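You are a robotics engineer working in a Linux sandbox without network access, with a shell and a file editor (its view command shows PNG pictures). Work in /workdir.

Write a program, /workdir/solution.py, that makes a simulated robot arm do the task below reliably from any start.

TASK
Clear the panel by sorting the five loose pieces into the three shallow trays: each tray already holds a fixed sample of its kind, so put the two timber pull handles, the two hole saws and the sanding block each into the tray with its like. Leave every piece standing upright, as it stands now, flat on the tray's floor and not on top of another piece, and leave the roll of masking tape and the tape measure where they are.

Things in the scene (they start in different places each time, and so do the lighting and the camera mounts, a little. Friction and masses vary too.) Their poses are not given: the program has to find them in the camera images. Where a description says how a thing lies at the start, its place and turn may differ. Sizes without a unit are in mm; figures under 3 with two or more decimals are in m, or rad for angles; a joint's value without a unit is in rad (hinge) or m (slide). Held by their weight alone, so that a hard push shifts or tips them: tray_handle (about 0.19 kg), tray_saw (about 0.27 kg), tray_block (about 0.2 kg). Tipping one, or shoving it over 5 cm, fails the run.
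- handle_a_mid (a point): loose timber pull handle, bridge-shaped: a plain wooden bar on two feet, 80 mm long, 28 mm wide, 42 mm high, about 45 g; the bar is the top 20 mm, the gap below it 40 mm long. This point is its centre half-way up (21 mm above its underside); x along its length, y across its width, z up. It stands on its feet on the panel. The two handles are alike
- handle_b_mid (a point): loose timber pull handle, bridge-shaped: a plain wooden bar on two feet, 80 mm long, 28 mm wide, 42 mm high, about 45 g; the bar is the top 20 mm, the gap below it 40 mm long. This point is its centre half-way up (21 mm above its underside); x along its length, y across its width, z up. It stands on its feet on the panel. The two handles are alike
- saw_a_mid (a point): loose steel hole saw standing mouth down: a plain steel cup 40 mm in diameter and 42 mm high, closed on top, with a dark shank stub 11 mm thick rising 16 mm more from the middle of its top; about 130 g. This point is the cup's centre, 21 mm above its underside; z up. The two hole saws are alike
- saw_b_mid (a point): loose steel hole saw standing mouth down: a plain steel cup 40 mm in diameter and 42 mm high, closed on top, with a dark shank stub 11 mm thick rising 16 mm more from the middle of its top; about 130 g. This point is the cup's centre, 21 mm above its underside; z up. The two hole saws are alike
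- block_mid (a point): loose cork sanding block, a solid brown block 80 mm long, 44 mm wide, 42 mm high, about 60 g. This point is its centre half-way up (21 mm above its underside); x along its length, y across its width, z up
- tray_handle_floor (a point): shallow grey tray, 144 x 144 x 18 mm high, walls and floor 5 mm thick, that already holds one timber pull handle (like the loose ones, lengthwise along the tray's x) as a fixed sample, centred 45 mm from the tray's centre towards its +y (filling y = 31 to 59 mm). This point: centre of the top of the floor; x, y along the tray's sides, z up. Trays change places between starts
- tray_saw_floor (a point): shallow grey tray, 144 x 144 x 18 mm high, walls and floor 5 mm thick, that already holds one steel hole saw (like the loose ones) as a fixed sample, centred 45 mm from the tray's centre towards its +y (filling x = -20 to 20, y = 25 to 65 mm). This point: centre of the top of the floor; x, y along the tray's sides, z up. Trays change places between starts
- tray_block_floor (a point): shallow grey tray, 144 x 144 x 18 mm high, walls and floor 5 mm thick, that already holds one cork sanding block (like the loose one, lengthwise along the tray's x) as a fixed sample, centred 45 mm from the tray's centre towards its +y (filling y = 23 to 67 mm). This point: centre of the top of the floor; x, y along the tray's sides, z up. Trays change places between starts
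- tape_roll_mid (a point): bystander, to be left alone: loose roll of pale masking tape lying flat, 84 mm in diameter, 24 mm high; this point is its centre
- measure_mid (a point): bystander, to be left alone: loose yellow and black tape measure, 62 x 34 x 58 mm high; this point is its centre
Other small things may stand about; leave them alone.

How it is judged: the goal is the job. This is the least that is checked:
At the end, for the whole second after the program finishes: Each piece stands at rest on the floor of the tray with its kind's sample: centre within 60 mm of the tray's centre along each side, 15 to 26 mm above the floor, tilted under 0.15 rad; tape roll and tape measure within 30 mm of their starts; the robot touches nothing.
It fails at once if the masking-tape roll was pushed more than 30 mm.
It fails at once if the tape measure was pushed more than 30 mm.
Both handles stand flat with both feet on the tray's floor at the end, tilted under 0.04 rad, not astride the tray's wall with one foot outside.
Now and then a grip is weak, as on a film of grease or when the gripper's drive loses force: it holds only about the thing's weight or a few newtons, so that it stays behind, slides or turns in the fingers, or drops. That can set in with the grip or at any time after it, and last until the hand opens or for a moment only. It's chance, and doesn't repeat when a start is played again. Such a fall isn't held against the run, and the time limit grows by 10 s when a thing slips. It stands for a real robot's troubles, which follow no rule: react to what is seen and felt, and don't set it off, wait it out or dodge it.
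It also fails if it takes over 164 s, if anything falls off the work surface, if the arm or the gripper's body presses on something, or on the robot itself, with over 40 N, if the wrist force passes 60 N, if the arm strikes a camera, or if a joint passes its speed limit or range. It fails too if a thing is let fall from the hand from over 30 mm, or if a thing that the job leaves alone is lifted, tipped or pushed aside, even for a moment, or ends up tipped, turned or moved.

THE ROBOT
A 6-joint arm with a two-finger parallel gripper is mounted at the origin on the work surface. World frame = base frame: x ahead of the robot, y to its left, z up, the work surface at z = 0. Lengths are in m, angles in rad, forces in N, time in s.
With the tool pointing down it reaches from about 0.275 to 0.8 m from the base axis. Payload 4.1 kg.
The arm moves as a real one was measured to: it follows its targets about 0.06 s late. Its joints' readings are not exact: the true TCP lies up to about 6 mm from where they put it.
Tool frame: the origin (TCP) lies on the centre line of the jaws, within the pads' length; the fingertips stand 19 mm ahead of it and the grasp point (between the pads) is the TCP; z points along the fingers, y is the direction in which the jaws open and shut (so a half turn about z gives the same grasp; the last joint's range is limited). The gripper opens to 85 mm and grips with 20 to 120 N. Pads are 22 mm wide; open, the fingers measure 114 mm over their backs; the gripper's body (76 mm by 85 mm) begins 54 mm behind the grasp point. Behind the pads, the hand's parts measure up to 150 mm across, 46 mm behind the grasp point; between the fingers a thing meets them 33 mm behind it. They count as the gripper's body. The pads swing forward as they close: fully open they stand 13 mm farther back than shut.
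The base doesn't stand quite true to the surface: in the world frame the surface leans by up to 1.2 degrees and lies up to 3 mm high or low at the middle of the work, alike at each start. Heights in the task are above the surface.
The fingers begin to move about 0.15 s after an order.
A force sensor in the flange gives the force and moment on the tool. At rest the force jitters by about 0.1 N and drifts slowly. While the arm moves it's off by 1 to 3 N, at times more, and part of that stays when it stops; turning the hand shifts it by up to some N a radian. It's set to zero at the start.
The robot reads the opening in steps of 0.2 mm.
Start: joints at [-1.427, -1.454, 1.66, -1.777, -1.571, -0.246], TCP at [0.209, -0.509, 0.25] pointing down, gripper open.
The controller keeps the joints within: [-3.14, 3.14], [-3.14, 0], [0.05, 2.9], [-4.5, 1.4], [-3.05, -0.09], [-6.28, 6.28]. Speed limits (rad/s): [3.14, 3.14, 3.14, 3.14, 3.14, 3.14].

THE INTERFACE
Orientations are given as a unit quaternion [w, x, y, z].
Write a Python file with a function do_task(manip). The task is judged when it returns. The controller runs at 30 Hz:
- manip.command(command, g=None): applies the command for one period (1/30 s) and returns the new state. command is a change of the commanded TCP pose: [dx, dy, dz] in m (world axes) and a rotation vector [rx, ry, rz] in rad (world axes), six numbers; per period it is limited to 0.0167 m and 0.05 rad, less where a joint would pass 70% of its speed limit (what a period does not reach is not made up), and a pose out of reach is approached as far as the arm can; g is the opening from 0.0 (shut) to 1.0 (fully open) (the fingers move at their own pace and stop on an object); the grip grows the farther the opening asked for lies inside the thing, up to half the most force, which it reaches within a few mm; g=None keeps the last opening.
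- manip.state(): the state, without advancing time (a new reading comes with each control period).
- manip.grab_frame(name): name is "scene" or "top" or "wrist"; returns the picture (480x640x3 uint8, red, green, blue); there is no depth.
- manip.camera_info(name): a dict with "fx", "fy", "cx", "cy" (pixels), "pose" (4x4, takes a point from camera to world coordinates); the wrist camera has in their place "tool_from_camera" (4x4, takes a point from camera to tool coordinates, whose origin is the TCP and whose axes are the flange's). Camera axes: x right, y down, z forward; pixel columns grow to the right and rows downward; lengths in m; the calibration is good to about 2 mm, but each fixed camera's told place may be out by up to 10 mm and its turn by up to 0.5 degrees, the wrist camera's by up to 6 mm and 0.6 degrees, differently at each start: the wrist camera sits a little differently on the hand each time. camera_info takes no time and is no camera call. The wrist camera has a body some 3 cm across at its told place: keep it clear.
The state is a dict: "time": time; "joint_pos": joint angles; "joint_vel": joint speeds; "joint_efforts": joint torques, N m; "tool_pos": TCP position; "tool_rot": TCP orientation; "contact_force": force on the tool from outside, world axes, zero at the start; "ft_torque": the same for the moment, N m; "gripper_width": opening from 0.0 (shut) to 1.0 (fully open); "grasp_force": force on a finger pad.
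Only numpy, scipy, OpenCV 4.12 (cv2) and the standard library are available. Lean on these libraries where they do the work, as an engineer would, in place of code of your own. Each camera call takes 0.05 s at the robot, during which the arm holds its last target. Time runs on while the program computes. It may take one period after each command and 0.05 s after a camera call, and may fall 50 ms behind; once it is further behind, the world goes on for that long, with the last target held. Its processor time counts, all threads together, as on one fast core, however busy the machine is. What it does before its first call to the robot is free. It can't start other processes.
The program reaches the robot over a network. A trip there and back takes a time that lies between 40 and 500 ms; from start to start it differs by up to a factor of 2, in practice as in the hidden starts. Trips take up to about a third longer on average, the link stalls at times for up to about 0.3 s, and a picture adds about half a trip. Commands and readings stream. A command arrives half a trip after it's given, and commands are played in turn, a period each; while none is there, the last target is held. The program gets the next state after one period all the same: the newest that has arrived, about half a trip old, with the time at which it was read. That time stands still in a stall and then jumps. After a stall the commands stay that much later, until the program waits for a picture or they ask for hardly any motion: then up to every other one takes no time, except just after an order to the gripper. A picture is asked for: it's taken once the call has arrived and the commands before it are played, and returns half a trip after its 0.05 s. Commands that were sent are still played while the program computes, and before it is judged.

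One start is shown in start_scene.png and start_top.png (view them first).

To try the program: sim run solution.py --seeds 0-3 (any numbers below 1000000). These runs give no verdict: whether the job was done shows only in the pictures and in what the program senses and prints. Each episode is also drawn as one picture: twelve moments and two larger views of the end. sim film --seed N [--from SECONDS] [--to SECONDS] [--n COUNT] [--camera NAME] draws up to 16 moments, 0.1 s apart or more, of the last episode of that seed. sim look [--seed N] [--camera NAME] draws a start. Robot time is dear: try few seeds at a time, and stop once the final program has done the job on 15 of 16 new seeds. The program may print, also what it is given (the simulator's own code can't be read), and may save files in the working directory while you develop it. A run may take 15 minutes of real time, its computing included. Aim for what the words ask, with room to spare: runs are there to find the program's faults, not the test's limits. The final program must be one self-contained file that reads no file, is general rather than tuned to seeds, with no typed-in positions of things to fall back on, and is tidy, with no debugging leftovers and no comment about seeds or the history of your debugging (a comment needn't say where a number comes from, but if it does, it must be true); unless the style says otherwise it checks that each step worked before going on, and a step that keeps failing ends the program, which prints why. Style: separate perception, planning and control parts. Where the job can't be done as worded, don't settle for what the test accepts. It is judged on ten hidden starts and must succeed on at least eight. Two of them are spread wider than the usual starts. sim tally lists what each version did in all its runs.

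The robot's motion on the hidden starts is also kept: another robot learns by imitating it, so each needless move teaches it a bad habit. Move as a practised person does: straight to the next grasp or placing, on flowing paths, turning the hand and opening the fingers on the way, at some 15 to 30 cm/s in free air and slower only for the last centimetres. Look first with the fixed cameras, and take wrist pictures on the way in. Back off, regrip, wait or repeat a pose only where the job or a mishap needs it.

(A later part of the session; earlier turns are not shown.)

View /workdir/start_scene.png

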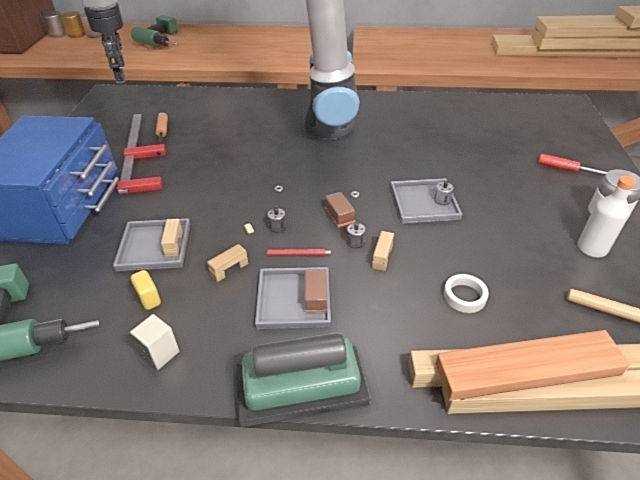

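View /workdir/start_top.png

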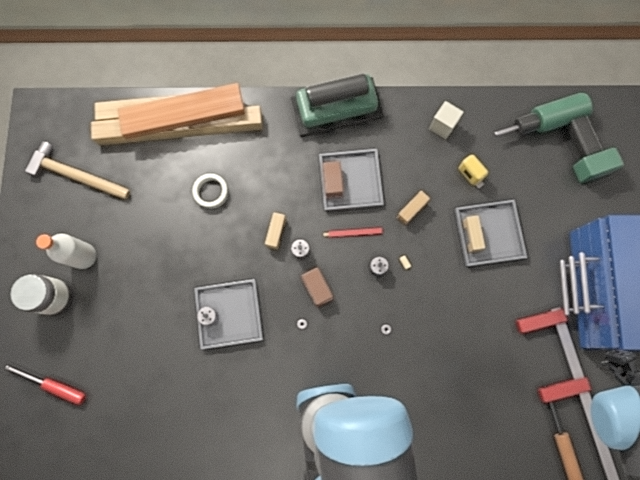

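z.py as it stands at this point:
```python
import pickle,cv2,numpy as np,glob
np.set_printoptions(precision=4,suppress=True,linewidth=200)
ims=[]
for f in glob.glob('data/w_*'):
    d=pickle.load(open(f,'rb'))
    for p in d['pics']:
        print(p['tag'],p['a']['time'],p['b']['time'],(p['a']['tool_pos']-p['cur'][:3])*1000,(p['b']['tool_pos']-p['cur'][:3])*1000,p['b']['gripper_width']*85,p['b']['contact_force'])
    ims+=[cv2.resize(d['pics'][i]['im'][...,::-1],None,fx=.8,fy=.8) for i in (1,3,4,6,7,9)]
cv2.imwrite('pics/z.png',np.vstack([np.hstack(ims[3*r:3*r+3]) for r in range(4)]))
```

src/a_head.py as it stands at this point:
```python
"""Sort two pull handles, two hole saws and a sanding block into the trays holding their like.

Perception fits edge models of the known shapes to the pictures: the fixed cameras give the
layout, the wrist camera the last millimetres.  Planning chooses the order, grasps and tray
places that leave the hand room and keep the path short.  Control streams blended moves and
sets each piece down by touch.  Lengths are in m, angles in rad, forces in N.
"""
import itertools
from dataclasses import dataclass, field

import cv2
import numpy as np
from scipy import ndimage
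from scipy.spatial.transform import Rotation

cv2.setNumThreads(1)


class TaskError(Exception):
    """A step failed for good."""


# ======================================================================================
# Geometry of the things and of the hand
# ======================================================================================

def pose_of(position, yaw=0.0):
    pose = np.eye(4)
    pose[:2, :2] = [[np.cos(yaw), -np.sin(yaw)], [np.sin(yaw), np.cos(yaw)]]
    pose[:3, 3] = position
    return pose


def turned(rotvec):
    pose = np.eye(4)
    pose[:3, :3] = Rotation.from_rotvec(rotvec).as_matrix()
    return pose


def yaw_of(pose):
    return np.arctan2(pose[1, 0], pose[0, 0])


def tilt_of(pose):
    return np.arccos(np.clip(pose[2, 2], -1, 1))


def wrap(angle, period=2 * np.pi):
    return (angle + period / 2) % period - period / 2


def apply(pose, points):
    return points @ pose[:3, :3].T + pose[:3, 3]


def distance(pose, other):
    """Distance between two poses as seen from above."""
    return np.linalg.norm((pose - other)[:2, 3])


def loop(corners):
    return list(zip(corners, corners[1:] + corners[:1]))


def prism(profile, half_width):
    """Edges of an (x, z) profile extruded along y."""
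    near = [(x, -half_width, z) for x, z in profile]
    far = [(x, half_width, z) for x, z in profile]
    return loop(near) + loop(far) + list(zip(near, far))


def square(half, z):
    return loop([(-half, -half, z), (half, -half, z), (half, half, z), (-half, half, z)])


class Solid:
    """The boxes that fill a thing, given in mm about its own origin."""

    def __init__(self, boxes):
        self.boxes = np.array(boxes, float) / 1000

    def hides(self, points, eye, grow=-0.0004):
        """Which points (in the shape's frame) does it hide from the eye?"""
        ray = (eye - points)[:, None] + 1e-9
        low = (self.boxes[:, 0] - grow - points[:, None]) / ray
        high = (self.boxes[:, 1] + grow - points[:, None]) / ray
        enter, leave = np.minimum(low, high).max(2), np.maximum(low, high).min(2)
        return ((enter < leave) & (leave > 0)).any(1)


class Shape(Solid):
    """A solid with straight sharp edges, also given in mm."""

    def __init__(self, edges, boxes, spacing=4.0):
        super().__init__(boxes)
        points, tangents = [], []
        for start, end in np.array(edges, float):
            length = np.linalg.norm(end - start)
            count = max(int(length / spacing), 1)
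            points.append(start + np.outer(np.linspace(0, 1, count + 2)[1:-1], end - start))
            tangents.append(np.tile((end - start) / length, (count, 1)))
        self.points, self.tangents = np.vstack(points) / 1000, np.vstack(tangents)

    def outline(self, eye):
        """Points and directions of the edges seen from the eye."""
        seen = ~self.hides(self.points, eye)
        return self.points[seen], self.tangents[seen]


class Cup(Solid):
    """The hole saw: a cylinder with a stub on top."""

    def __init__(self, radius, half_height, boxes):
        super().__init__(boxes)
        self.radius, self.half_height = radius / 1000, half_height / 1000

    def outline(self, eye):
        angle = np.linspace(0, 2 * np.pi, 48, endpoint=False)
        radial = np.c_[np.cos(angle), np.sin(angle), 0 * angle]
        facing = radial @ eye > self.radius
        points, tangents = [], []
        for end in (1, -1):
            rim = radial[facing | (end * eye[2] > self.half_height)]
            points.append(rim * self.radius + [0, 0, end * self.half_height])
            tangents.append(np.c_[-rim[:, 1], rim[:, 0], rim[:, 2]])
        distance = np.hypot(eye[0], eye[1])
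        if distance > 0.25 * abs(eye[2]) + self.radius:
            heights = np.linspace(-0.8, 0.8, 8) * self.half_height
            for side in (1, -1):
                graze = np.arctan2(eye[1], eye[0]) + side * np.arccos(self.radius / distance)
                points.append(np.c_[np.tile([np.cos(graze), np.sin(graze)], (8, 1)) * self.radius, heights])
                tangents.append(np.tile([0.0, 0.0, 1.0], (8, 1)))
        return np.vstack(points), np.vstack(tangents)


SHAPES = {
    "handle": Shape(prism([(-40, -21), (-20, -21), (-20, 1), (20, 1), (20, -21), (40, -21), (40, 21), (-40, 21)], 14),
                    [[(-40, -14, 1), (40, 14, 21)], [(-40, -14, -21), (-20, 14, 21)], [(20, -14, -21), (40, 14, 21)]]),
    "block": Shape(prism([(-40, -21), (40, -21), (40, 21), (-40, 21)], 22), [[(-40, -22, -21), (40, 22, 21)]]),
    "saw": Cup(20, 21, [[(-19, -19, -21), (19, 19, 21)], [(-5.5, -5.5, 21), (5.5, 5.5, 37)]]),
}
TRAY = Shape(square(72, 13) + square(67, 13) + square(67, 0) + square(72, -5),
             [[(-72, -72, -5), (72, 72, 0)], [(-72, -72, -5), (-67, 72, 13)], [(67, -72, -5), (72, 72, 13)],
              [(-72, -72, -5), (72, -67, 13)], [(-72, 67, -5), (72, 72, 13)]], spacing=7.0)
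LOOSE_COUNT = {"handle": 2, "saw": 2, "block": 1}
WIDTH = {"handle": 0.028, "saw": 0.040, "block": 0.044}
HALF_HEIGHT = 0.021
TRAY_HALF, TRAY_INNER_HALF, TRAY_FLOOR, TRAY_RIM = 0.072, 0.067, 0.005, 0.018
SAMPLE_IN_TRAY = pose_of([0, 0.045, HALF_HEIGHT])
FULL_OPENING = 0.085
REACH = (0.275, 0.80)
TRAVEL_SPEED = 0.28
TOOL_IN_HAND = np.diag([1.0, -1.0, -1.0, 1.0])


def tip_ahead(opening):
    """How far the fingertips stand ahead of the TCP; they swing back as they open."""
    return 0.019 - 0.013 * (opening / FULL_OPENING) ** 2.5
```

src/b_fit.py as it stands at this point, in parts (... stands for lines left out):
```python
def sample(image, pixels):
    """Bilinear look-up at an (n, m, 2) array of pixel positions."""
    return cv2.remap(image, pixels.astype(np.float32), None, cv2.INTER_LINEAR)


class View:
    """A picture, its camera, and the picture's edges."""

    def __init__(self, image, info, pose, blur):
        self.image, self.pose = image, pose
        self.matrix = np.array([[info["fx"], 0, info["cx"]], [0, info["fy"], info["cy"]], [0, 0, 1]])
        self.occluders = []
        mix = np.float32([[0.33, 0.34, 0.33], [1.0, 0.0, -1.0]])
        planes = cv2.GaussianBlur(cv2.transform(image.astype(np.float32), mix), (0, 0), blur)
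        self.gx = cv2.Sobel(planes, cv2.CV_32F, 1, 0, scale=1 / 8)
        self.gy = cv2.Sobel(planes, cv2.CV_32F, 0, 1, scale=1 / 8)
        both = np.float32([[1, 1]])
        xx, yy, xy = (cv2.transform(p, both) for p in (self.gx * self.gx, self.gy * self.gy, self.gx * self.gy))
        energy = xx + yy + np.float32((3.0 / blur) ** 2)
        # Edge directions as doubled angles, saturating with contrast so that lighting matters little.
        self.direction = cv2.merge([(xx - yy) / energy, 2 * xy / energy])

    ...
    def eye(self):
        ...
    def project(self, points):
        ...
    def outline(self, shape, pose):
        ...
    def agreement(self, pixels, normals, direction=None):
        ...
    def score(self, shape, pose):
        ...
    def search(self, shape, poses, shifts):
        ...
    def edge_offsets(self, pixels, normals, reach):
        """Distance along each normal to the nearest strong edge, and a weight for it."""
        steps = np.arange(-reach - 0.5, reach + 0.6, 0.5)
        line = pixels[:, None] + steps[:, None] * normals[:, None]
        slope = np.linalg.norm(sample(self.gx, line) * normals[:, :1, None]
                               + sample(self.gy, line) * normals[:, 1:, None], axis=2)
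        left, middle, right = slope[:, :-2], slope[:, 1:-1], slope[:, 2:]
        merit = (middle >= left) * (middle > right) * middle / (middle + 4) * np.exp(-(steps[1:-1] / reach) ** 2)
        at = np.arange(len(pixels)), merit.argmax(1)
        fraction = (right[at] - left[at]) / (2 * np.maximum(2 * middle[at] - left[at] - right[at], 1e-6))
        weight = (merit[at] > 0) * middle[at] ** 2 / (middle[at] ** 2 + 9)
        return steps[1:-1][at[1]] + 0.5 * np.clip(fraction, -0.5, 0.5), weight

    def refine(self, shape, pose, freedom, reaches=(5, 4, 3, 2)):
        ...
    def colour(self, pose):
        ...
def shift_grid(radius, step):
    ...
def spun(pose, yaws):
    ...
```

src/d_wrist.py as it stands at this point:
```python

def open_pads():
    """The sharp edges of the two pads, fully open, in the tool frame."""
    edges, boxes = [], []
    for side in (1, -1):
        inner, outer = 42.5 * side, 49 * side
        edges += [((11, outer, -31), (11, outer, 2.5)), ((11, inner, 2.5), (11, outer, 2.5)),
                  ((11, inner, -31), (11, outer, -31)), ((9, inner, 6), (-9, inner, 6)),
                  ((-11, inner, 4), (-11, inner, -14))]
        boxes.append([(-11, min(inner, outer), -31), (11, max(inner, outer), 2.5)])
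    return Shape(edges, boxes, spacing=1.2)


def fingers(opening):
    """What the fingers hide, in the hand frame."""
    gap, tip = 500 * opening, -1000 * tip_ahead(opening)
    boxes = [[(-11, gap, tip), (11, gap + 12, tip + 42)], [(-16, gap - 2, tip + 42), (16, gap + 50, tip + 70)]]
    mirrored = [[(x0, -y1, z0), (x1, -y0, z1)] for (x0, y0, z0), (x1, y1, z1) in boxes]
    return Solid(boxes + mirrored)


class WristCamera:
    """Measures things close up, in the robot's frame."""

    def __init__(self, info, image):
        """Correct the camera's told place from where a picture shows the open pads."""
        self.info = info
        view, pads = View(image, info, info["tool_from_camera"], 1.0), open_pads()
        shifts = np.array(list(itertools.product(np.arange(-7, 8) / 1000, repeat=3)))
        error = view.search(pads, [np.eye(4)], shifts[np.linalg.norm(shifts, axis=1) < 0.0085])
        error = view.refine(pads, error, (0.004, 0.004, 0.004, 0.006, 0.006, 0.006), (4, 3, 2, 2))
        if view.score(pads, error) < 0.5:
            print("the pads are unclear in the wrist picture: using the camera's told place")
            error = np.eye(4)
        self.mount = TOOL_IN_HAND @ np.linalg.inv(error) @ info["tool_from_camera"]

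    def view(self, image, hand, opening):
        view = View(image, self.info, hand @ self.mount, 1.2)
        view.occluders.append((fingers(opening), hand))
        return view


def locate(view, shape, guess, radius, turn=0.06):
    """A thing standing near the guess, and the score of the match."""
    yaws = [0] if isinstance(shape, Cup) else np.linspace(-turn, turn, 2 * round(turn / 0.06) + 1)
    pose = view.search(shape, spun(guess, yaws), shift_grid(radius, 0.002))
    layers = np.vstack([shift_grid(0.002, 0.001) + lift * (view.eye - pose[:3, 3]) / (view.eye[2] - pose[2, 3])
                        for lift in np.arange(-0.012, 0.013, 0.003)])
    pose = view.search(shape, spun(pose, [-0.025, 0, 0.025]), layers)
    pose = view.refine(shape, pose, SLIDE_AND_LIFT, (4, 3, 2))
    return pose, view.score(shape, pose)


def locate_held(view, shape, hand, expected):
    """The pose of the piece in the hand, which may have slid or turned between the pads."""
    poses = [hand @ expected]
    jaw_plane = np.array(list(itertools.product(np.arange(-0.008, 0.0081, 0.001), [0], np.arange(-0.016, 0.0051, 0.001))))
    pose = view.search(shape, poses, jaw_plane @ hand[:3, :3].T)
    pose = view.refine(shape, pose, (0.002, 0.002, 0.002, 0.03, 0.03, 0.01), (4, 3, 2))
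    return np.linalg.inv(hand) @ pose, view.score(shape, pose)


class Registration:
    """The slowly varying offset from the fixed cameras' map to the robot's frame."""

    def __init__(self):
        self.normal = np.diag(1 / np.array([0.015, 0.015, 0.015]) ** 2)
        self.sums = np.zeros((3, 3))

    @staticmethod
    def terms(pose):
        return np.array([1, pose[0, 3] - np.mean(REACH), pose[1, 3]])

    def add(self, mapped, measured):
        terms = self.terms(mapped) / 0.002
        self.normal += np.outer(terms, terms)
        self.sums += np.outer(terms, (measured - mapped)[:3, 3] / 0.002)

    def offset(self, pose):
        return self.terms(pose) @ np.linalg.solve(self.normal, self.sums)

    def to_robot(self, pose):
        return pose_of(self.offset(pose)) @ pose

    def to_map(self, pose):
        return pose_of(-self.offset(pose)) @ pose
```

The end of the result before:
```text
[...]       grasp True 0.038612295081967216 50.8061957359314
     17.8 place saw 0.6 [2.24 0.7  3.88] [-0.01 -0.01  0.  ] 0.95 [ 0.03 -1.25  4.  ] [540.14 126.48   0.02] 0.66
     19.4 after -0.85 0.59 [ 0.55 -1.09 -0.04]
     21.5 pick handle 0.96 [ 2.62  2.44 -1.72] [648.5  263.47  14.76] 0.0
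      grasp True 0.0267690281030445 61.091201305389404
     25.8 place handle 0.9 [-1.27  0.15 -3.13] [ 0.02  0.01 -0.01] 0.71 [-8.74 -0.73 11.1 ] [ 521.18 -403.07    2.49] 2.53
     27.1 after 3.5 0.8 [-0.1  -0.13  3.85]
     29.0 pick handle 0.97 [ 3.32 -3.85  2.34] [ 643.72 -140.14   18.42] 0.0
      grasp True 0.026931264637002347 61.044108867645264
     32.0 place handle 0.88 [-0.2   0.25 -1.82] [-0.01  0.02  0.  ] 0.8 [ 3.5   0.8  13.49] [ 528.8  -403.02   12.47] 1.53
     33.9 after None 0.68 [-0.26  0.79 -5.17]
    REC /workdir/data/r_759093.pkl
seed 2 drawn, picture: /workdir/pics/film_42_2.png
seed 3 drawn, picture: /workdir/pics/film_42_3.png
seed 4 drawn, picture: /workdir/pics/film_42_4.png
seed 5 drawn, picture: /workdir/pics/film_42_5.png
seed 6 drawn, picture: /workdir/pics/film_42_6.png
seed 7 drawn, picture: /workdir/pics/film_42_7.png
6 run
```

```bash
cd /workdir; cat > z.py <<'E'
import pickle,cv2,numpy as np,sys
ims=[]
for s,i in ((7,10),(7,13),(2,4),(5,1),(5,13),(4,4)):
    R=pickle.load(open(f'data/run{s}.pkl','rb'))
    tag,k,_,fits,_=R['dbg'][i]
    im=cv2.resize(R['pics'][k][1][...,::-1],None,fx=1.6,fy=1.6,interpolation=cv2.INTER_CUBIC)
    for f,c in zip(fits,[(0,0,255),(0,255,0),(255,0,0)]):
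        for q in f: cv2.circle(im,(int((q[0]*1.6+.3)*16),int((q[1]*1.6+.3)*16)),18,c,-1,cv2.LINE_AA,4)
    ims.append(im[80:700,60:900])
cv2.imwrite('pics/z.png',np.vstack([np.hstack(ims[2*r:2*r+2]) for r in range(len(ims)//2)]))
E
python3 z.py
```

View /workdir/pics/z.png

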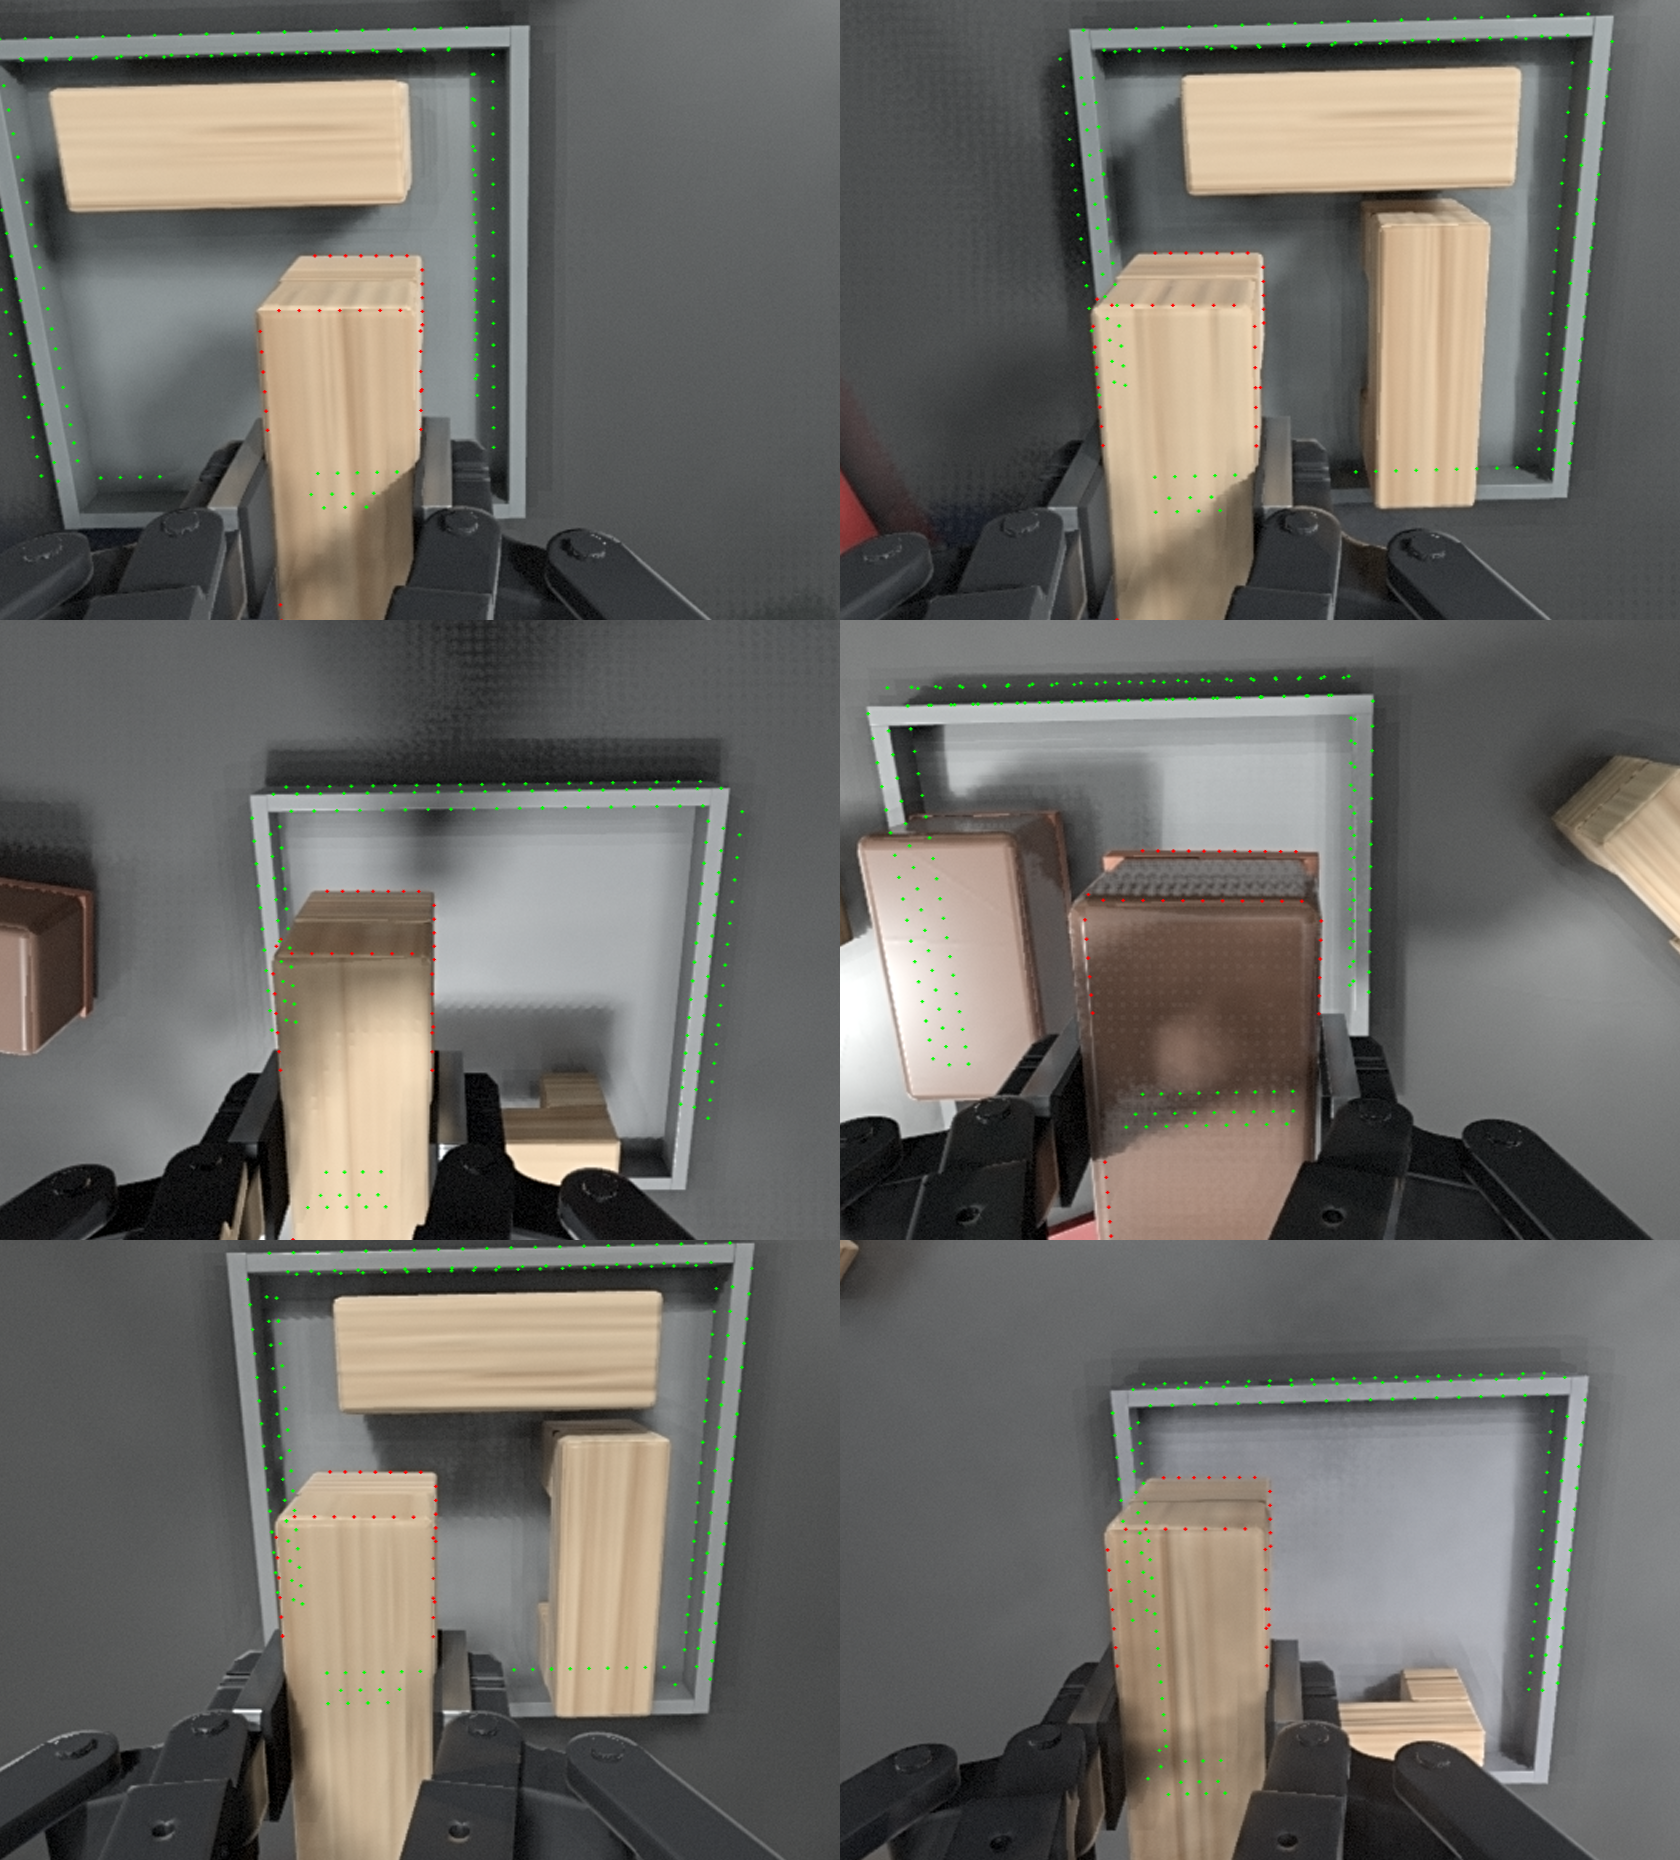

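```bash
cd /workdir; cat > z.py <<'E'
import pickle,cv2,numpy as np,sys
ims=[]
for s,i,box in ((2,12,(150,150,400,400)),(3,4,(130,200,380,450)),(7,0,(150,150,400,400)),(2,0,(190,180,360,350)),(3,7,(150,230,400,480)),(3,0,(170,150,390,370))):
    R=pickle.load(open(f'data/run{s}.pkl','rb'))
    tag,k,_,fits,_=R['dbg'][i]
    im=R['pics'][k][1][box[1]:box[3],box[0]:box[2],::-1]; f=550/im.shape[0]
    im=cv2.resize(im,(550,550),interpolation=cv2.INTER_CUBIC)
    for q in fits[0]: cv2.circle(im,(int(((q[0]-box[0]+.5)*f-.5)*16),int(((q[1]-box[1]+.5)*f-.5)*16)),18,(0,0,255),-1,cv2.LINE_AA,4)
    ims.append(im)
cv2.imwrite('pics/z.png',np.vstack([np.hstack(ims[3*r:3*r+3]) for r in range(len(ims)//3)]))
E
python3 z.py
```

View /workdir/pics/z.png

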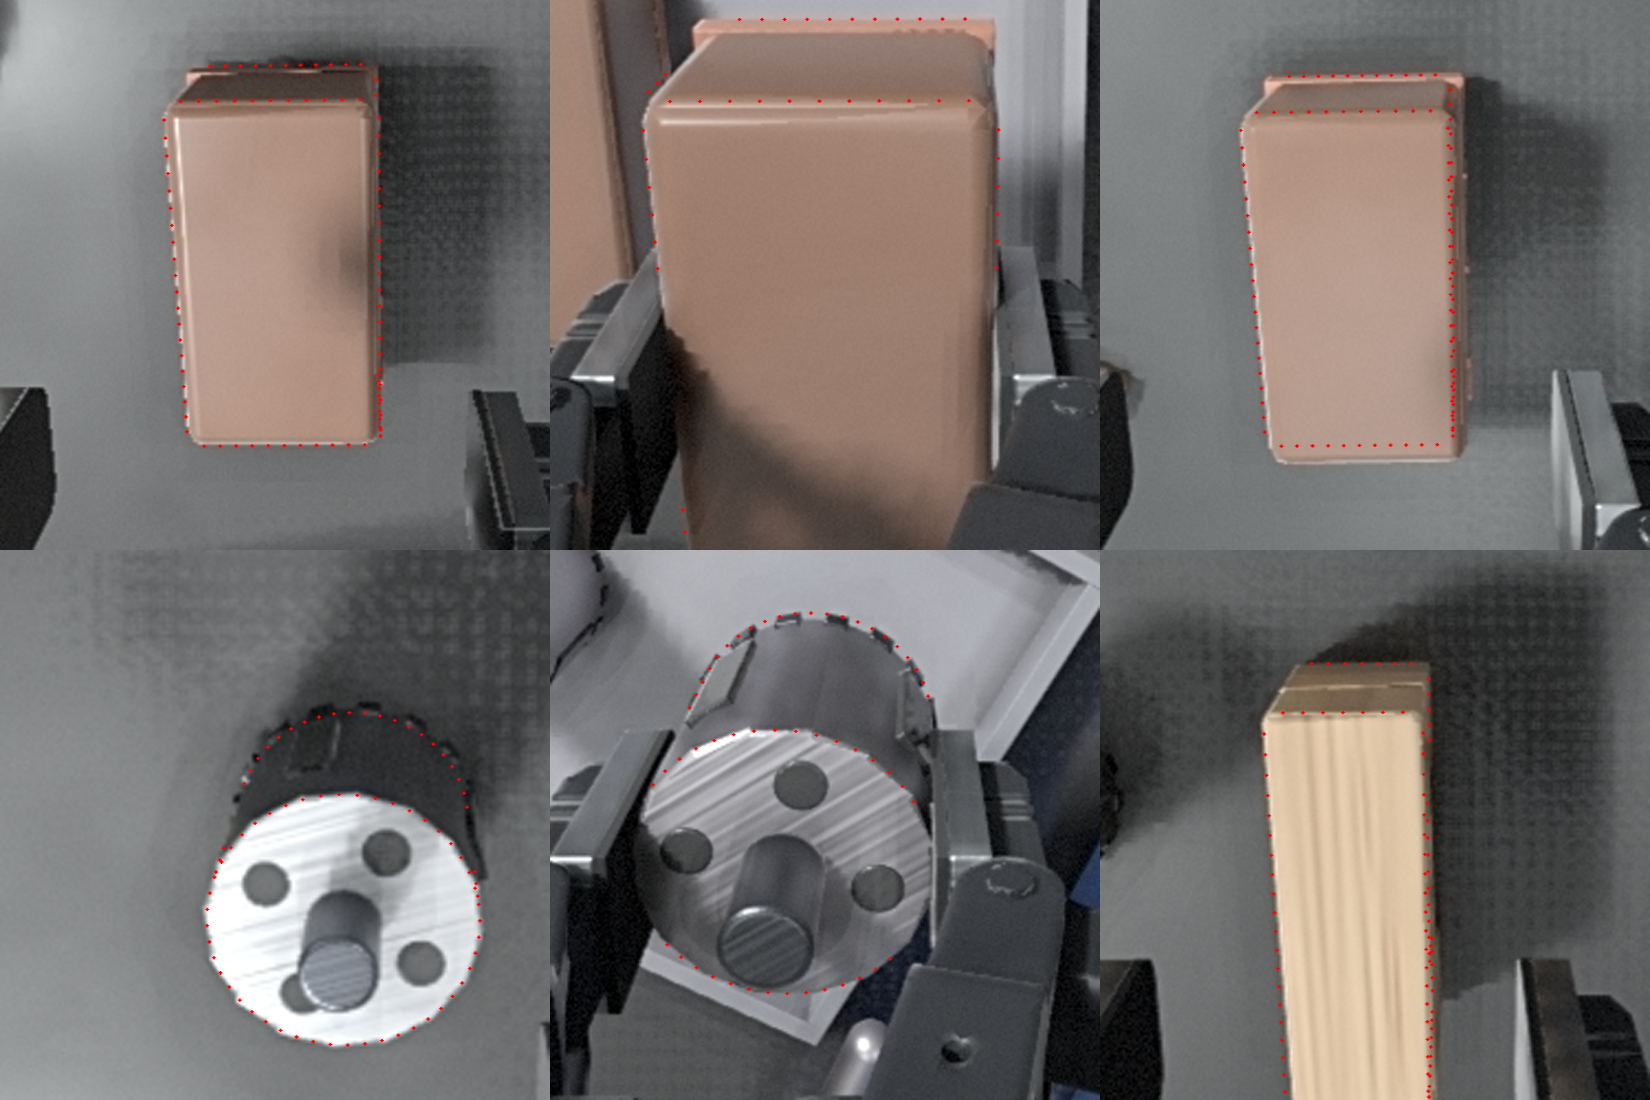

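```bash
cd /workdir; python3 - <<'E'
p='/workdir/src/a_head.py';s=open(p).read()
a=s.index("SHAPES = {");b=s.index("LOOSE_COUNT")
s=s[:a]+'''# The top edges of the handle and the block are rounded, so their outlines lie a little lower.
SHAPES = {
    "handle": Shape(prism([(-40, -21), (-20, -21), (-20, 1), (20, 1), (20, -21), (40, -21), (40, 20), (-40, 20)], 13.9),
                    [[(-40, -13.9, 1), (40, 13.9, 20)], [(-40, -13.9, -21), (-20, 13.9, 20)],
                     [(20, -13.9, -21), (40, 13.9, 20)]]),
    "block": Shape(rectangle(39.9, 21.9, 18.2) + rectangle(40, 22, -21), [[(-39.9, -21.9, -21), (39.9, 21.9, 18.2)]]),
    "saw": Cup(19.75, 21, [[(-19, -19, -21), (19, 19, 21)], [(-5.5, -5.5, 21), (5.5, 5.5, 37)]]),
}
TRAY = Shape(rectangle(72, 72, 13) + rectangle(67, 67, 13),
             [[(-72, -72, -5), (72, 72, 0)], [(-72, -72, -5), (-67, 72, 13)], [(67, -72, -5), (72, 72, 13)],
              [(-72, -72, -5), (72, -67, 13)], [(-72, 67, -5), (72, 72, 13)]], spacing=5.0)
'''+s[b:]
s=s.replace('''def square(half, z):
    return loop([(-half, -half, z), (half, -half, z), (half, half, z), (-half, half, z)])''','''def rectangle(x, y, z):
    return loop([(-x, -y, z), (x, -y, z), (x, y, z), (-x, y, z)])''')
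open(p,'w').write(s)
p='/workdir/src/b_fit.py';s=open(p).read()
s=s.replace("def __init__(self, image, info, pose, blur):","def __init__(self, image, info, pose, blur, contrast=4.0):").replace("np.float32((3.0 / blur) ** 2)","np.float32(contrast ** 2)")
s=s.replace("middle / (middle + 4)","middle / (middle + 12)")
open(p,'w').write(s)
p='/workdir/src/d_wrist.py';s=open(p).read()
s=s.replace("hand @ self.mount, 1.2)","hand @ self.mount, BL, CT)")
s=s.replace("[[(-11, gap, tip), (11, gap + 12, tip + 42)], [(-16, gap - 2, tip + 42), (16, gap + 50, tip + 70)]]","[[(-10, gap + 1, tip + 1), (10, gap + 10, tip + 44)], [(-12, gap - 2, tip + 44), (12, gap + 50, tip + 70)]]")
a=s.index("def locate(");b=s.index("def locate_held")
s=s[:a]+'''def locate(view, shape, guess, radius, turn=0.06):
    """A thing standing near the guess, and the score of the match."""
    yaws = [0] if isinstance(shape, Cup) else np.linspace(-turn, turn, 2 * round(turn / 0.03) + 1)
    rough = view.search(shape, spun(guess, yaws), shift_grid(radius, 0.002))
    rough = view.refine(shape, rough, SLIDE, (4, 3))
    ray = (view.eye - rough[:3, 3]) / (view.eye[2] - rough[2, 3])
    fits = []
    for lift in (-0.010, -0.005, 0, 0.005, 0.010):
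        pose = view.search(shape, [pose_of(lift * ray) @ rough], shift_grid(0.008, 0.001))
        pose = view.refine(shape, pose, SLIDE_AND_LIFT, (3, 2))
        fits.append((pose, view.score(shape, pose)))
    return max(fits, key=lambda fit: fit[1])


'''+s[b:]
open(p,'w').write(s)
E
cat > bench.py <<'E'
import pickle,time,sys,glob,re
exec(''.join(open(f).read() for f in sorted(glob.glob('src/[a-f]_*.py'))))
np.set_printoptions(precision=1,suppress=True,linewidth=220)
def hand_of(s):
    t=pose_of(s['tool_pos']); t[:3,:3]=Rotation.from_quat(s['tool_rot'],scalar_first=True).as_matrix(); return t@TOOL_IN_HAND
txt=open('first.txt').read()
RUN={s:pickle.load(open(f'data/old{s}.pkl','rb')) for s in (1,2,3,4,5,7)}
def kind_of(w): return min(WIDTH,key=lambda k:abs(WIDTH[k]-.0012-w))
def surf(p): return -.002-.014*p[1,3]
for BL,CT in eval(sys.argv[1]):
  rng=np.random.default_rng(0); E={};tt=[]
  for s,R in RUN.items():
    for j in range(0,15,3):
        kind=kind_of(R['pics'][R['dbg'][j+1][1]][2]['gripper_width']*.085); sh=SHAPES[kind]
        for i in (j,j+1):
            tag,k,vp,_,poses=R['dbg'][i]; st=R['pics'][k][2]; H=hand_of(st)
            v=View(R['pics'][k][1],R['info']['wrist'],vp,BL,CT); v.occluders.append((fingers(st['gripper_width']*.085),H))
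            S=sh if tag=='pick' else TRAY; h=.021 if tag=='pick' else .005
            if tag=='place':
                ex=pose_of([0,0,-.017],np.round(yaw_of(np.linalg.inv(H)@poses[0])/np.pi)*np.pi)
                g=R['pics'][k][2]['time']; zs=[l[2]['tool_pos'][2] for l in R['log'] if R['pics'][R['dbg'][j][1]][2]['time']<l[2]['time']<g]
                true=surf(R['dbg'][j][4][0])+.021-min(zs); ex[2,3]=true+rng.normal()*.001
                now,sc=locate_held(v,sh,H,ex); E.setdefault('held '+kind,[]).append([now[0,3]*1000,(now[2,3]-true)*1000,np.arctan2(now[0,2],now[2,2])*57,sc*10])
                v.occluders.append((sh,H@now)); v.occluders.append((sh,poses[-1]@SAMPLE_IN_TRAY))
            out=[]
            for r in range(3):
                g=spun(poses[-1],[rng.normal()*.025])[0]; g[2,3]=surf(g)+h; g[:3,3]+=rng.uniform(-1,1,3)*[.015,.015,.006]
                t=time.process_time(); p,sc=locate(v,S,g,.03); tt.append(time.process_time()-t)
                out.append([*((p-poses[-1])[:2,3]*1000),(p[2,3]-surf(p)-h)*1000,sc*10])
            out=np.array(out); E.setdefault(tag+' '+(kind if tag=='pick' else ''),[]).append([*np.median(out,0),np.ptp(out[:,:3],axis=0).max(),s,i])
  print('==',BL,CT,np.mean(tt))
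  for k,e in E.items():
    e=np.array(e)
    if k.startswith('held'): print(k,'x',e[:,0],'z',e[:,1],'pitch',e[:,2],'sc',e[:,3].min().round(1))
    else: print(k,'z',e[:,2],'\n     spread',e[:,4],'sc',e[:,3].min().round(1))
E
cp last.txt first.txt; for s in 1 2 3 4 5 7; do cp data/run$s.pkl data/old$s.pkl; done; OMP_NUM_THREADS=1 python3 bench.py "[(1.2,3),(1.2,8),(1.0,14)]"
```

```text
== 1.2 3 0.039301043611111114
pick handle z [-2.4 -1.5 -0.5 -1.3 -0.7 -1.6 -2.6 -0.8 -0.7 -0.4  0.5 -0.4] 
     spread [0.3 0.3 0.4 0.9 0.3 0.7 0.6 0.2 0.5 0.2 0.1 0.1] sc 8.8
held handle x [ 0.5  0.2 -0.5 -0.1  1.1 -0.   1.8 -0.4 -0.7 -0.5 -1.1  0.7] z [-3.2 -1.2 -1.5 -2.1 -0.  -3.  -2.4 -4.1 -3.3 -3.6 -2.9 -0.7] pitch [-0.3  0.2 -0.5  0.2  0.2  0.8  0.2 -0.4  0.7  0.7  0.3  1. ] sc 8.2
place  z [-0.6  0.  -1.1 -0.1 -0.1 -0.5  0.7  0.8 -0.3 -0.8 -0.1 -0.4  0.8  0.3  0.4 -0.5  0.8  0.2 -0.6  0.5 -1.5  0.7  0.1 -1.5 -0.1 -1.4 -1.4 -1.   0.5  0. ] 
     spread [0.  0.  0.1 0.  0.1 0.4 0.  0.2 0.  0.4 0.8 0.1 0.  0.  0.  0.  0.  0.1 0.  0.2 0.  0.  0.  0.  0.  0.1 0.2 0.  0.  0. ] sc 8.2
pick block z [ -5.4  -0.1   1.1  -0.5  -0.8 -10.3] 
     spread [4.1 0.8 0.5 0.1 0.2 0.3] sc 7.6
held block x [-1.  -0.3 -0.4 -1.9 -1.4  3.2] z [ -8.1  -1.9  -2.   -9.  -10.9  -4. ] pitch [ 0.2  0.5 -1.2 -0.4 -0.1 -1. ] sc 7.2
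pick saw z [-3.7 -2.6 -2.1 -5.2 -2.6 -0.9 -2.1 -4.5 -2.4 -4.7 -2.6 -3.1] 
     spread [0.7 0.1 3.3 0.8 0.7 0.3 1.2 2.  0.2 0.3 0.5 1.9] sc 7.1
held saw x [3.2 2.8 1.5 2.  2.3 1.7 1.6 2.  1.2 2.5 2.8 2.7] z [-0.6 -1.  -3.  -2.5 -1.5 -0.9 -2.3 -2.3 -2.1 -0.9 -1.1 -2. ] pitch [-1.  -0.8 -1.4 -0.9 -0.5  0.  -0.4 -0.9 -0.2 -0.3 -0.4 -0.6] sc 6.0
== 1.2 8 0.04161818726666671
pick handle z [-2.4 -1.3 -0.1  0.6 -0.7 -1.6 -2.6 -0.8 -0.6 -1.   0.6 -0.7] 
     spread [0.  0.3 0.3 1.6 0.3 0.7 0.6 0.2 0.4 0.4 0.3 0.1] sc 7.3
held handle x [ 1.3  0.2 -0.5  0.1  1.1  0.   1.8 -0.3 -0.7 -0.3 -0.9  0.4] z [-0.5 -1.2 -1.5 -1.6 -0.  -1.6 -2.4 -3.9 -3.3 -3.  -2.4 -1.8] pitch [-0.2  0.2 -0.5  0.3  0.2 -0.   0.2 -0.5  0.7  0.7  0.3  0.8] sc 5.2
place  z [-0.6  0.  -1.1 -0.1 -0.1 -0.5  0.7  0.8 -0.3 -0.8 -0.1 -0.4  0.8  0.3  0.4 -0.5  0.8  0.2 -0.6  0.5 -1.5  0.7  0.1 -1.5 -0.1 -1.4 -1.4 -1.   0.5  0. ] 
     spread [ 0.   0.   0.1  0.   0.1  0.4  0.1  0.2  0.   0.4  0.   0.1  0.   0.   0.   0.   0.1  0.   0.   0.2 16.   0.   0.   0.   0.   0.1  0.2  0.   0.1  0.4] sc 6.5
pick block z [-13.4 -10.4  -9.2  -0.5  -0.8 -12.8] 
     spread [11.5  0.5  0.6  0.1  0.4  0.2] sc 4.5
held block x [-1.  -0.2 -0.3 -1.9  0.5  3.8] z [-8.1 -1.5 -1.5 -9.  -2.3 -1.6] pitch [ 0.2  0.6 -1.2 -0.4  0.6 -0.7] sc 5.2
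pick saw z [-3.7 -2.6 -3.8 -4.6 -2.6 -2.  -3.5 -3.2 -2.5 -4.1 -2.6 -2.7] 
     spread [0.7 0.1 1.9 0.9 1.9 0.2 0.3 0.9 1.  1.  0.1 0.7] sc 6.2
held saw x [3.8 2.8 1.2 2.  2.3 1.7 1.6 1.3 1.2 2.5 2.8 2.9] z [ 0.8 -1.  -3.4 -2.5 -1.5 -0.9 -2.3 -3.  -2.1 -0.9 -1.1 -1.8] pitch [-0.8 -0.8 -1.3 -0.9 -0.5  0.  -0.4 -0.4 -0.2 -0.3 -0.4 -0.6] sc 4.0
== 1.0 14 0.04701602641666661
pick handle z [-2.3 -1.5 -0.1  1.2 -0.9 -0.8 -3.4 -0.8 -0.2 -1.   0.9 -0.7] 
     spread [0.3 0.3 0.5 3.3 0.6 0.5 0.3 0.4 0.8 0.2 0.1 0.3] sc 5.8
held handle x [ 1.3  0.2 -0.5  0.1  1.1  0.1  1.8 -0.4 -0.4 -0.3 -0.9  0.6] z [-0.5 -1.3 -1.5 -1.5 -0.  -1.5 -2.5 -3.9 -1.5 -3.  -2.5 -0.8] pitch [-0.2  0.1 -0.5  0.3  0.1  0.   0.3 -0.5  0.6  0.7  0.3  0.6] sc 3.3
place  z [-0.6  0.  -1.2 -0.1 -0.1 -0.4  0.7  0.9 -0.3 -0.8 -0.1 -0.4  0.8  0.3  0.4 -0.5  0.8  0.2 -0.6  0.5 -1.4  0.6  0.1 -1.5 -0.1 -1.4 -1.4 -1.   0.4  0.1] 
     spread [ 0.   0.1  0.1  0.   0.   0.4  0.1  0.1  0.   0.4  0.   0.1  0.  23.3  0.   0.   0.1  0.   0.   0.2 16.1 11.6  0.   0.   4.9 16.5  0.5  0.   0.3  0.1] sc 5.1
pick block z [-12.8 -10.5   0.9  -0.4  -0.9 -13. ] 
     spread [12.2  9.6  0.1  0.1  0.2  0.3] sc 2.6
held block x [-1.  -0.2 -0.3 -2.2 -1.1  0.2] z [ -8.1  -1.5  -1.5 -10.1  -9.   -8.1] pitch [ 0.1  0.5 -1.2 -0.7  0.1  0.3] sc 3.8
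pick saw z [-3.7 -2.7 -3.8 -4.4 -2.8 -2.9 -3.4 -3.6 -3.6 -3.7 -3.2 -3.1] 
     spread [0.1 0.8 1.1 0.2 0.6 0.4 0.3 0.4 0.6 0.5 0.2 0.4] sc 5.3
held saw x [4.1 2.8 1.2 2.  2.2 1.7 1.6 1.2 1.2 2.5 2.8 2.8] z [ 1.6 -0.9 -3.4 -2.5 -1.6 -0.9 -2.4 -3.2 -2.2 -0.9 -1.1 -1.9] pitch [-0.7 -0.7 -1.2 -0.9 -0.6  0.  -0.4 -0.4 -0.3 -0.4 -0.5 -0.6] sc 2.8
```

```bash
cd /workdir; python3 - <<'E'
p='/workdir/src/b_fit.py';s=open(p).read()
s=s.replace("blur, contrast=4.0):","blur, contrast=4.0, shading=1.0):")
s=s.replace('''        mix = np.float32([[0.33, 0.34, 0.33], [1.0, 0.0, -1.0]])
        planes = cv2.GaussianBlur(cv2.transform(image.astype(np.float32), mix), (0, 0), blur)
''','''        mix = np.float32([[0.33, 0.34, 0.33], [1.0, 0.0, -1.0]])
        grey, tint = cv2.split(cv2.GaussianBlur(cv2.transform(image.astype(np.float32), mix), (0, 0), blur))
        planes = cv2.merge([grey * np.float32(shading), tint * 200 / (grey + 40)])
''')
open(p,'w').write(s)
p='/workdir/bench.py';s=open(p).read()
s=s.replace("for BL,CT in eval(sys.argv[1]):","for BL,CT,SH,RR,BZ in eval(sys.argv[1]):\n  SHAPES['saw'].radius=RR/1000;SHAPES['saw'].ends=(.021,BZ/1000)")
s=s.replace("vp,BL,CT);","vp,BL,CT,1 if kind=='saw' else SH);")
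s=s.replace("                v.occluders.append((sh,H@now))","                continue\n                v.occluders.append((sh,H@now))")
open(p,'w').write(s)
p='/workdir/src/a_head.py';s=open(p).read()
s=s.replace('''        for end in (1, -1):
            rim = radial[facing | (end * eye[2] > self.half_height)]
            points.append(rim * self.radius + [0, 0, end * self.half_height])''','''        for end in self.ends:
            rim = radial[facing | (eye[2] / end > 1)]
            points.append(rim * self.radius + [0, 0, end])''')
s=s.replace("np.linspace(-0.8, 0.8, 8) * self.half_height","np.linspace(*self.ends, 10)[1:-1]")
s=s.replace("def __init__(self, radius, half_height, boxes)","def __init__(self, radius, ends, boxes)").replace("self.radius, self.half_height = radius / 1000, half_height / 1000","self.radius, self.ends = radius / 1000, np.array(ends) / 1000").replace("Cup(19.75, 21,","Cup(19.75, (-21, 21),")
open(p,'w').write(s)
E
OMP_NUM_THREADS=1 python3 bench.py "[(1.2,3,0,19.75,-18),(1.2,3,.15,19.5,-21),(1.2,3,.3,19.5,-18.5),(1.2,4,.15,19.6,-19.5)]"
```

```text
== 1.2 3 0.03069384814444443
pick handle z [ 4.4 12.2 12.1  2.  13.4 13.6  0.1  3.6 13.5  3.2 14.2 13.9] 
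     spread [ 5.3  5.5  7.2  0.1 11.6  1.  12.5  8.9  1.4  0.3 13.4  1.2] sc 5.6
held handle x [ 1.2  0.2 -0.8  0.1  0.5  1.1  2.4 -0.1  0.2  0.1  0.   1.3] z [ 0.   0.4 -1.6  0.4 -1.   1.6  1.4 -1.9 -1.2 -1.6  0.4  1.1] pitch [ 0.2 -0.7 -0.2 -0.3 -0.5 -0.  -0.1 -0.9  0.1 -0.5  0.2 -0.3] sc 6.2
pick block z [-0.5  1.4  3.6 -0.1  0.9  0.9] 
     spread [0.2 3.9 2.1 0.7 0.2 0.2] sc 7.2
held block x [-0.1 -0.8 -0.3 -2.2 -0.1  3.3] z [ -3.1  -4.7  -2.9 -11.   -4.1  -4. ] pitch [-0.5  1.8  0.7  0.8  0.5 -0.8] sc 6.3
pick saw z [-5.2 -1.9 -4.5 -4.2 -2.  -1.7 -3.4 -3.8 -5.  -4.2 -1.4 -5. ] 
     spread [0.9 2.2 0.4 0.2 2.4 0.4 0.7 1.7 0.5 0.6 3.7 2.2] sc 7.0
held saw x [1.8 2.  1.8 2.5 2.  1.2 2.2 1.3 1.2 2.1 2.4 1.6] z [-2.6 -1.8 -2.7 -1.8 -1.8 -1.5 -1.9 -3.1 -2.2 -1.4 -1.4 -3.4] pitch [-0.3 -0.2 -1.5 -1.1 -0.3  0.2 -1.1 -0.4 -0.2 -0.1  0.   0.1] sc 5.5
== 1.2 3 0.02849787673333333
pick handle z [ 3.3  1.9  3.3  1.5  3.4  3.  -0.3  3.4  0.9  1.7  2.2  3.1] 
     spread [ 0.4  2.2  4.6  0.1  9.5  2.2  0.5  1.2  1.2  1.5 12.6  1.2] sc 6.5
held handle x [ 1.1  0.1 -0.7  0.4  0.5  0.6  1.5  0.2  0.1  0.2  0.   1.2] z [-0.5 -1.3 -1.6  1.  -1.  -0.2 -2.7 -1.4 -1.3 -1.4  0.3  1.1] pitch [ 0.2  0.3 -0.2 -0.5 -0.6 -0.2 -0.3 -0.4  0.1 -0.5  0.2 -0.2] sc 6.3
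pick block z [-0.5 -0.2  2.3  0.1  0.9  0.8] 
     spread [0.2 2.  0.4 0.5 0.2 0.2] sc 7.3
held block x [ 0.  -0.8 -0.4 -2.3 -0.   3.3] z [ -3.   -4.7  -3.3 -11.1  -3.6  -3.8] pitch [-0.5  1.7  0.6  0.8  0.5 -0.8] sc 6.6
pick saw z [-1.2  0.2  0.2 -2.1 -0.2  0.6 -0.8 -0.4 -0.7 -2.2 -0.4 -0.6] 
     spread [0.7 0.8 0.9 0.2 1.9 0.2 1.  0.4 1.  0.7 0.7 0.2] sc 7.0
held saw x [3.6 3.4 2.8 3.3 3.  2.5 2.1 3.3 2.2 3.  3.6 3.5] z [-0.1 -0.1 -1.2 -0.8 -0.3  0.4 -1.5 -0.5 -0.6  0.1  0.2 -0.4] pitch [-1.  -0.7 -1.5 -1.1 -0.3  0.2 -0.2 -1.2 -0.4 -0.1 -0.3 -0.2] sc 6.0
== 1.2 3 0.03608416023333347
pick handle z [-0.7 -0.5 -0.2  1.6  0.1 -0.3  0.7  0.3  1.  -0.3  1.6  0.9] 
     spread [0.3 0.2 1.9 2.  0.1 0.7 0.4 1.5 1.5 1.  0.5 0.3] sc 7.6
held handle x [ 1.2  0.2 -0.6  0.3  1.   0.5  1.7  0.  -0.4  0.  -0.1  1. ] z [-0.4 -1.1 -1.4  0.8 -0.3 -0.3 -2.3 -2.2 -1.2 -1.8  0.2  0.3] pitch [-0.   0.4 -0.3 -0.7  0.3 -0.1 -0.4 -0.3 -0.1  0.4  0.2  0.2] sc 6.7
pick block z [-0.8  0.6  2.2  0.4  0.9  0.3] 
     spread [0.3 0.4 0.8 0.6 0.1 0.8] sc 7.4
held block x [ 0.1 -0.6 -0.6 -2.2  0.1  3.3] z [ -2.6  -2.5  -2.6 -10.9  -3.5  -3.7] pitch [-0.5  0.2 -1.3  0.8  0.5 -0.8] sc 6.9
pick saw z [-2.8  0.2 -2.4 -2.  -0.   0.4 -1.2 -1.7 -2.9 -1.9  0.2 -3.1] 
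     spread [4.9 1.6 0.5 0.2 2.8 0.4 0.6 1.6 0.5 0.7 0.2 0.8] sc 7.0
held saw x [ 2.2  2.4  2.1  3.   2.8  2.8  2.5  2.4 -0.1  2.6  2.9  2.5] z [-1.8 -1.1 -2.  -1.  -0.5  0.7 -1.2 -1.4 -5.9 -0.3 -0.6 -1.9] pitch [-0.   0.2 -1.  -0.8 -0.  -0.1 -0.8 -0.4 -0.4  0.3  0.3  0.3] sc 5.5
== 1.2 4 0.03226587014444446
pick handle z [ 2.7  1.5  3.4  1.5  4.3  3.6  1.8  4.  12.8 12.1 12.   3.1] 
     spread [ 1.3  4.7  6.4  0.1  7.3  1.5  3.4  7.9  0.4  0.6 12.7  1.2] sc 5.5
held handle x [ 1.1  0.2 -0.7  0.2  0.5  0.6  2.4  0.3  0.1  0.2  0.   1.2] z [-0.5  0.5 -1.6  0.4 -1.  -0.2  1.3 -0.3 -1.3 -1.4  0.3  1.1] pitch [ 0.2 -0.8 -0.2 -0.4 -0.6 -0.2 -0.  -0.8  0.1 -0.5  0.2 -0.2] sc 5.7
pick block z [-0.7 -0.2  2.   0.1  0.9  0.8] 
     spread [0.3 2.1 0.5 0.4 0.2 0.2] sc 6.3
held block x [ 0.  -1.4 -0.4 -2.3 -1.   3.3] z [ -3.   -4.9  -3.3 -11.1  -7.8  -3.8] pitch [-0.5 -0.4  0.6  0.8  0.2 -0.8] sc 5.9
pick saw z [-2.6 -0.5 -3.2 -3.  -1.5 -0.3 -1.1 -2.1 -3.9 -3.  -0.8 -4. ] 
     spread [0.7 1.5 0.6 0.2 0.6 0.4 1.  1.3 0.5 0.5 0.2 2.2] sc 6.8
held saw x [1.9 2.  2.1 3.3 3.  2.7 2.2 2.4 1.1 2.7 3.9 2.1] z [-2.  -1.6 -2.2 -0.9 -0.6  0.4 -1.5 -1.6 -2.  -0.4  0.3 -2.4] pitch [ 0.1  0.2 -1.3 -1.4 -0.8 -0.3 -0.7 -0.9  0.4 -0.1 -0.9  0.5] sc 5.1
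```

```bash
cd /workdir; python3 - <<'E'
p='/workdir/src/a_head.py';s=open(p).read()
s=s.replace("Cup(19.75,","Cup(19.5,")
open(p,'w').write(s)
p='/workdir/src/b_fit.py';s=open(p).read()
s=s.replace("blur, contrast=4.0, shading=1.0):","blur, shading=1.0):").replace("np.float32(contrast ** 2)","np.float32((3.3 / blur) ** 2)")
open(p,'w').write(s)
p='/workdir/src/d_wrist.py';s=open(p).read()
s=s.replace("def view(self, image, hand, opening):","def view(self, image, hand, opening, shading=1.0):").replace("BL, CT)","1.2, shading)")
open(p,'w').write(s)
E
cat > probe3.py <<'E'
def do_task(m):
    J=Job(m); arm=J.arm; P=J.planner
    for kind in ('handle','saw'):
        piece=[p for p in P.loose if p.kind==kind][0]; w=WIDTH[kind]
        g=min(P.grasps(piece)[0],key=lambda o:o.cost+abs(turn_to(o.hand,arm.target[3]))*.3)
        arm.set_opening(g.opening); arm.travel(pose_of([0,0,LOOK_HEIGHT])@J.frames.to_robot(g.hand))
        seen,sc=locate(J.look(),SHAPES[kind],J.frames.to_robot(piece.pose),.03)
        if kind=='saw': seen=pose_of(seen[:3,3],yaw_of(piece.pose))
        J.frames.add(piece.pose,seen)
        arm.follow(arm.descent(seen@np.linalg.inv(piece.pose)@g.hand))
        for sq in (.0005,.001,.0015,.002,.003,.004,.006,.002,.0015):
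            arm.set_opening(w-sq); arm.wait(lambda:False,.5); print(kind,sq,round(arm.opening*1000,1),round(arm.state['grasp_force'],1))
        f0=arm.force[2]; F=[]
        arm.follow([Leg(vertical(-.004),speed=.003)],lambda t:F.append(round(arm.force[2]-f0)) or F[-1]>40); print(F[::2])
        arm.release(w+.012); arm.follow([Leg(vertical(.08))])
E
cat src/[a-g]_*.py probe3.py > p2.py; sim run p2.py --seeds 1
```

```text
seed 1: ran (19.95 s, 0.18 s of it while the program computed)
  peaks (forces smoothed over 0.04 s; joint_speed as a share of its limit): {'wrist_N': 48.74, 'joint_speed': 0.24}
  printed:
    handle 0.0005 27.7 10.7
    handle 0.001 27.4 23.1
    handle 0.0015 27.3 36.2
    handle 0.002 27.1 49.2
    handle 0.003 26.9 59.0
    handle 0.004 26.9 59.0
    handle 0.006 26.9 59.0
    handle 0.002 26.9 59.0
    handle 0.0015 26.9 59.0
    [0, 1, 4, 7, 10, 13, 15, 18, 21, 24, 26, 29, 32, 35, 38, 41]
    saw 0.0005 39.6 5.7
    saw 0.001 39.3 14.9
    saw 0.0015 38.9 25.2
    saw 0.002 38.8 35.9
    saw 0.003 38.1 58.2
    saw 0.004 38.1 59.3
    saw 0.006 38.1 59.3
    saw 0.002 38.3 56.2
    saw 0.0015 38.6 38.7
    [0, 1, 6, 9, 12, 15, 19, 22, 25, 28, 31, 34, 37, 41]
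seed 1 drawn, picture: /workdir/pics/film_43_1.png
1 run
```

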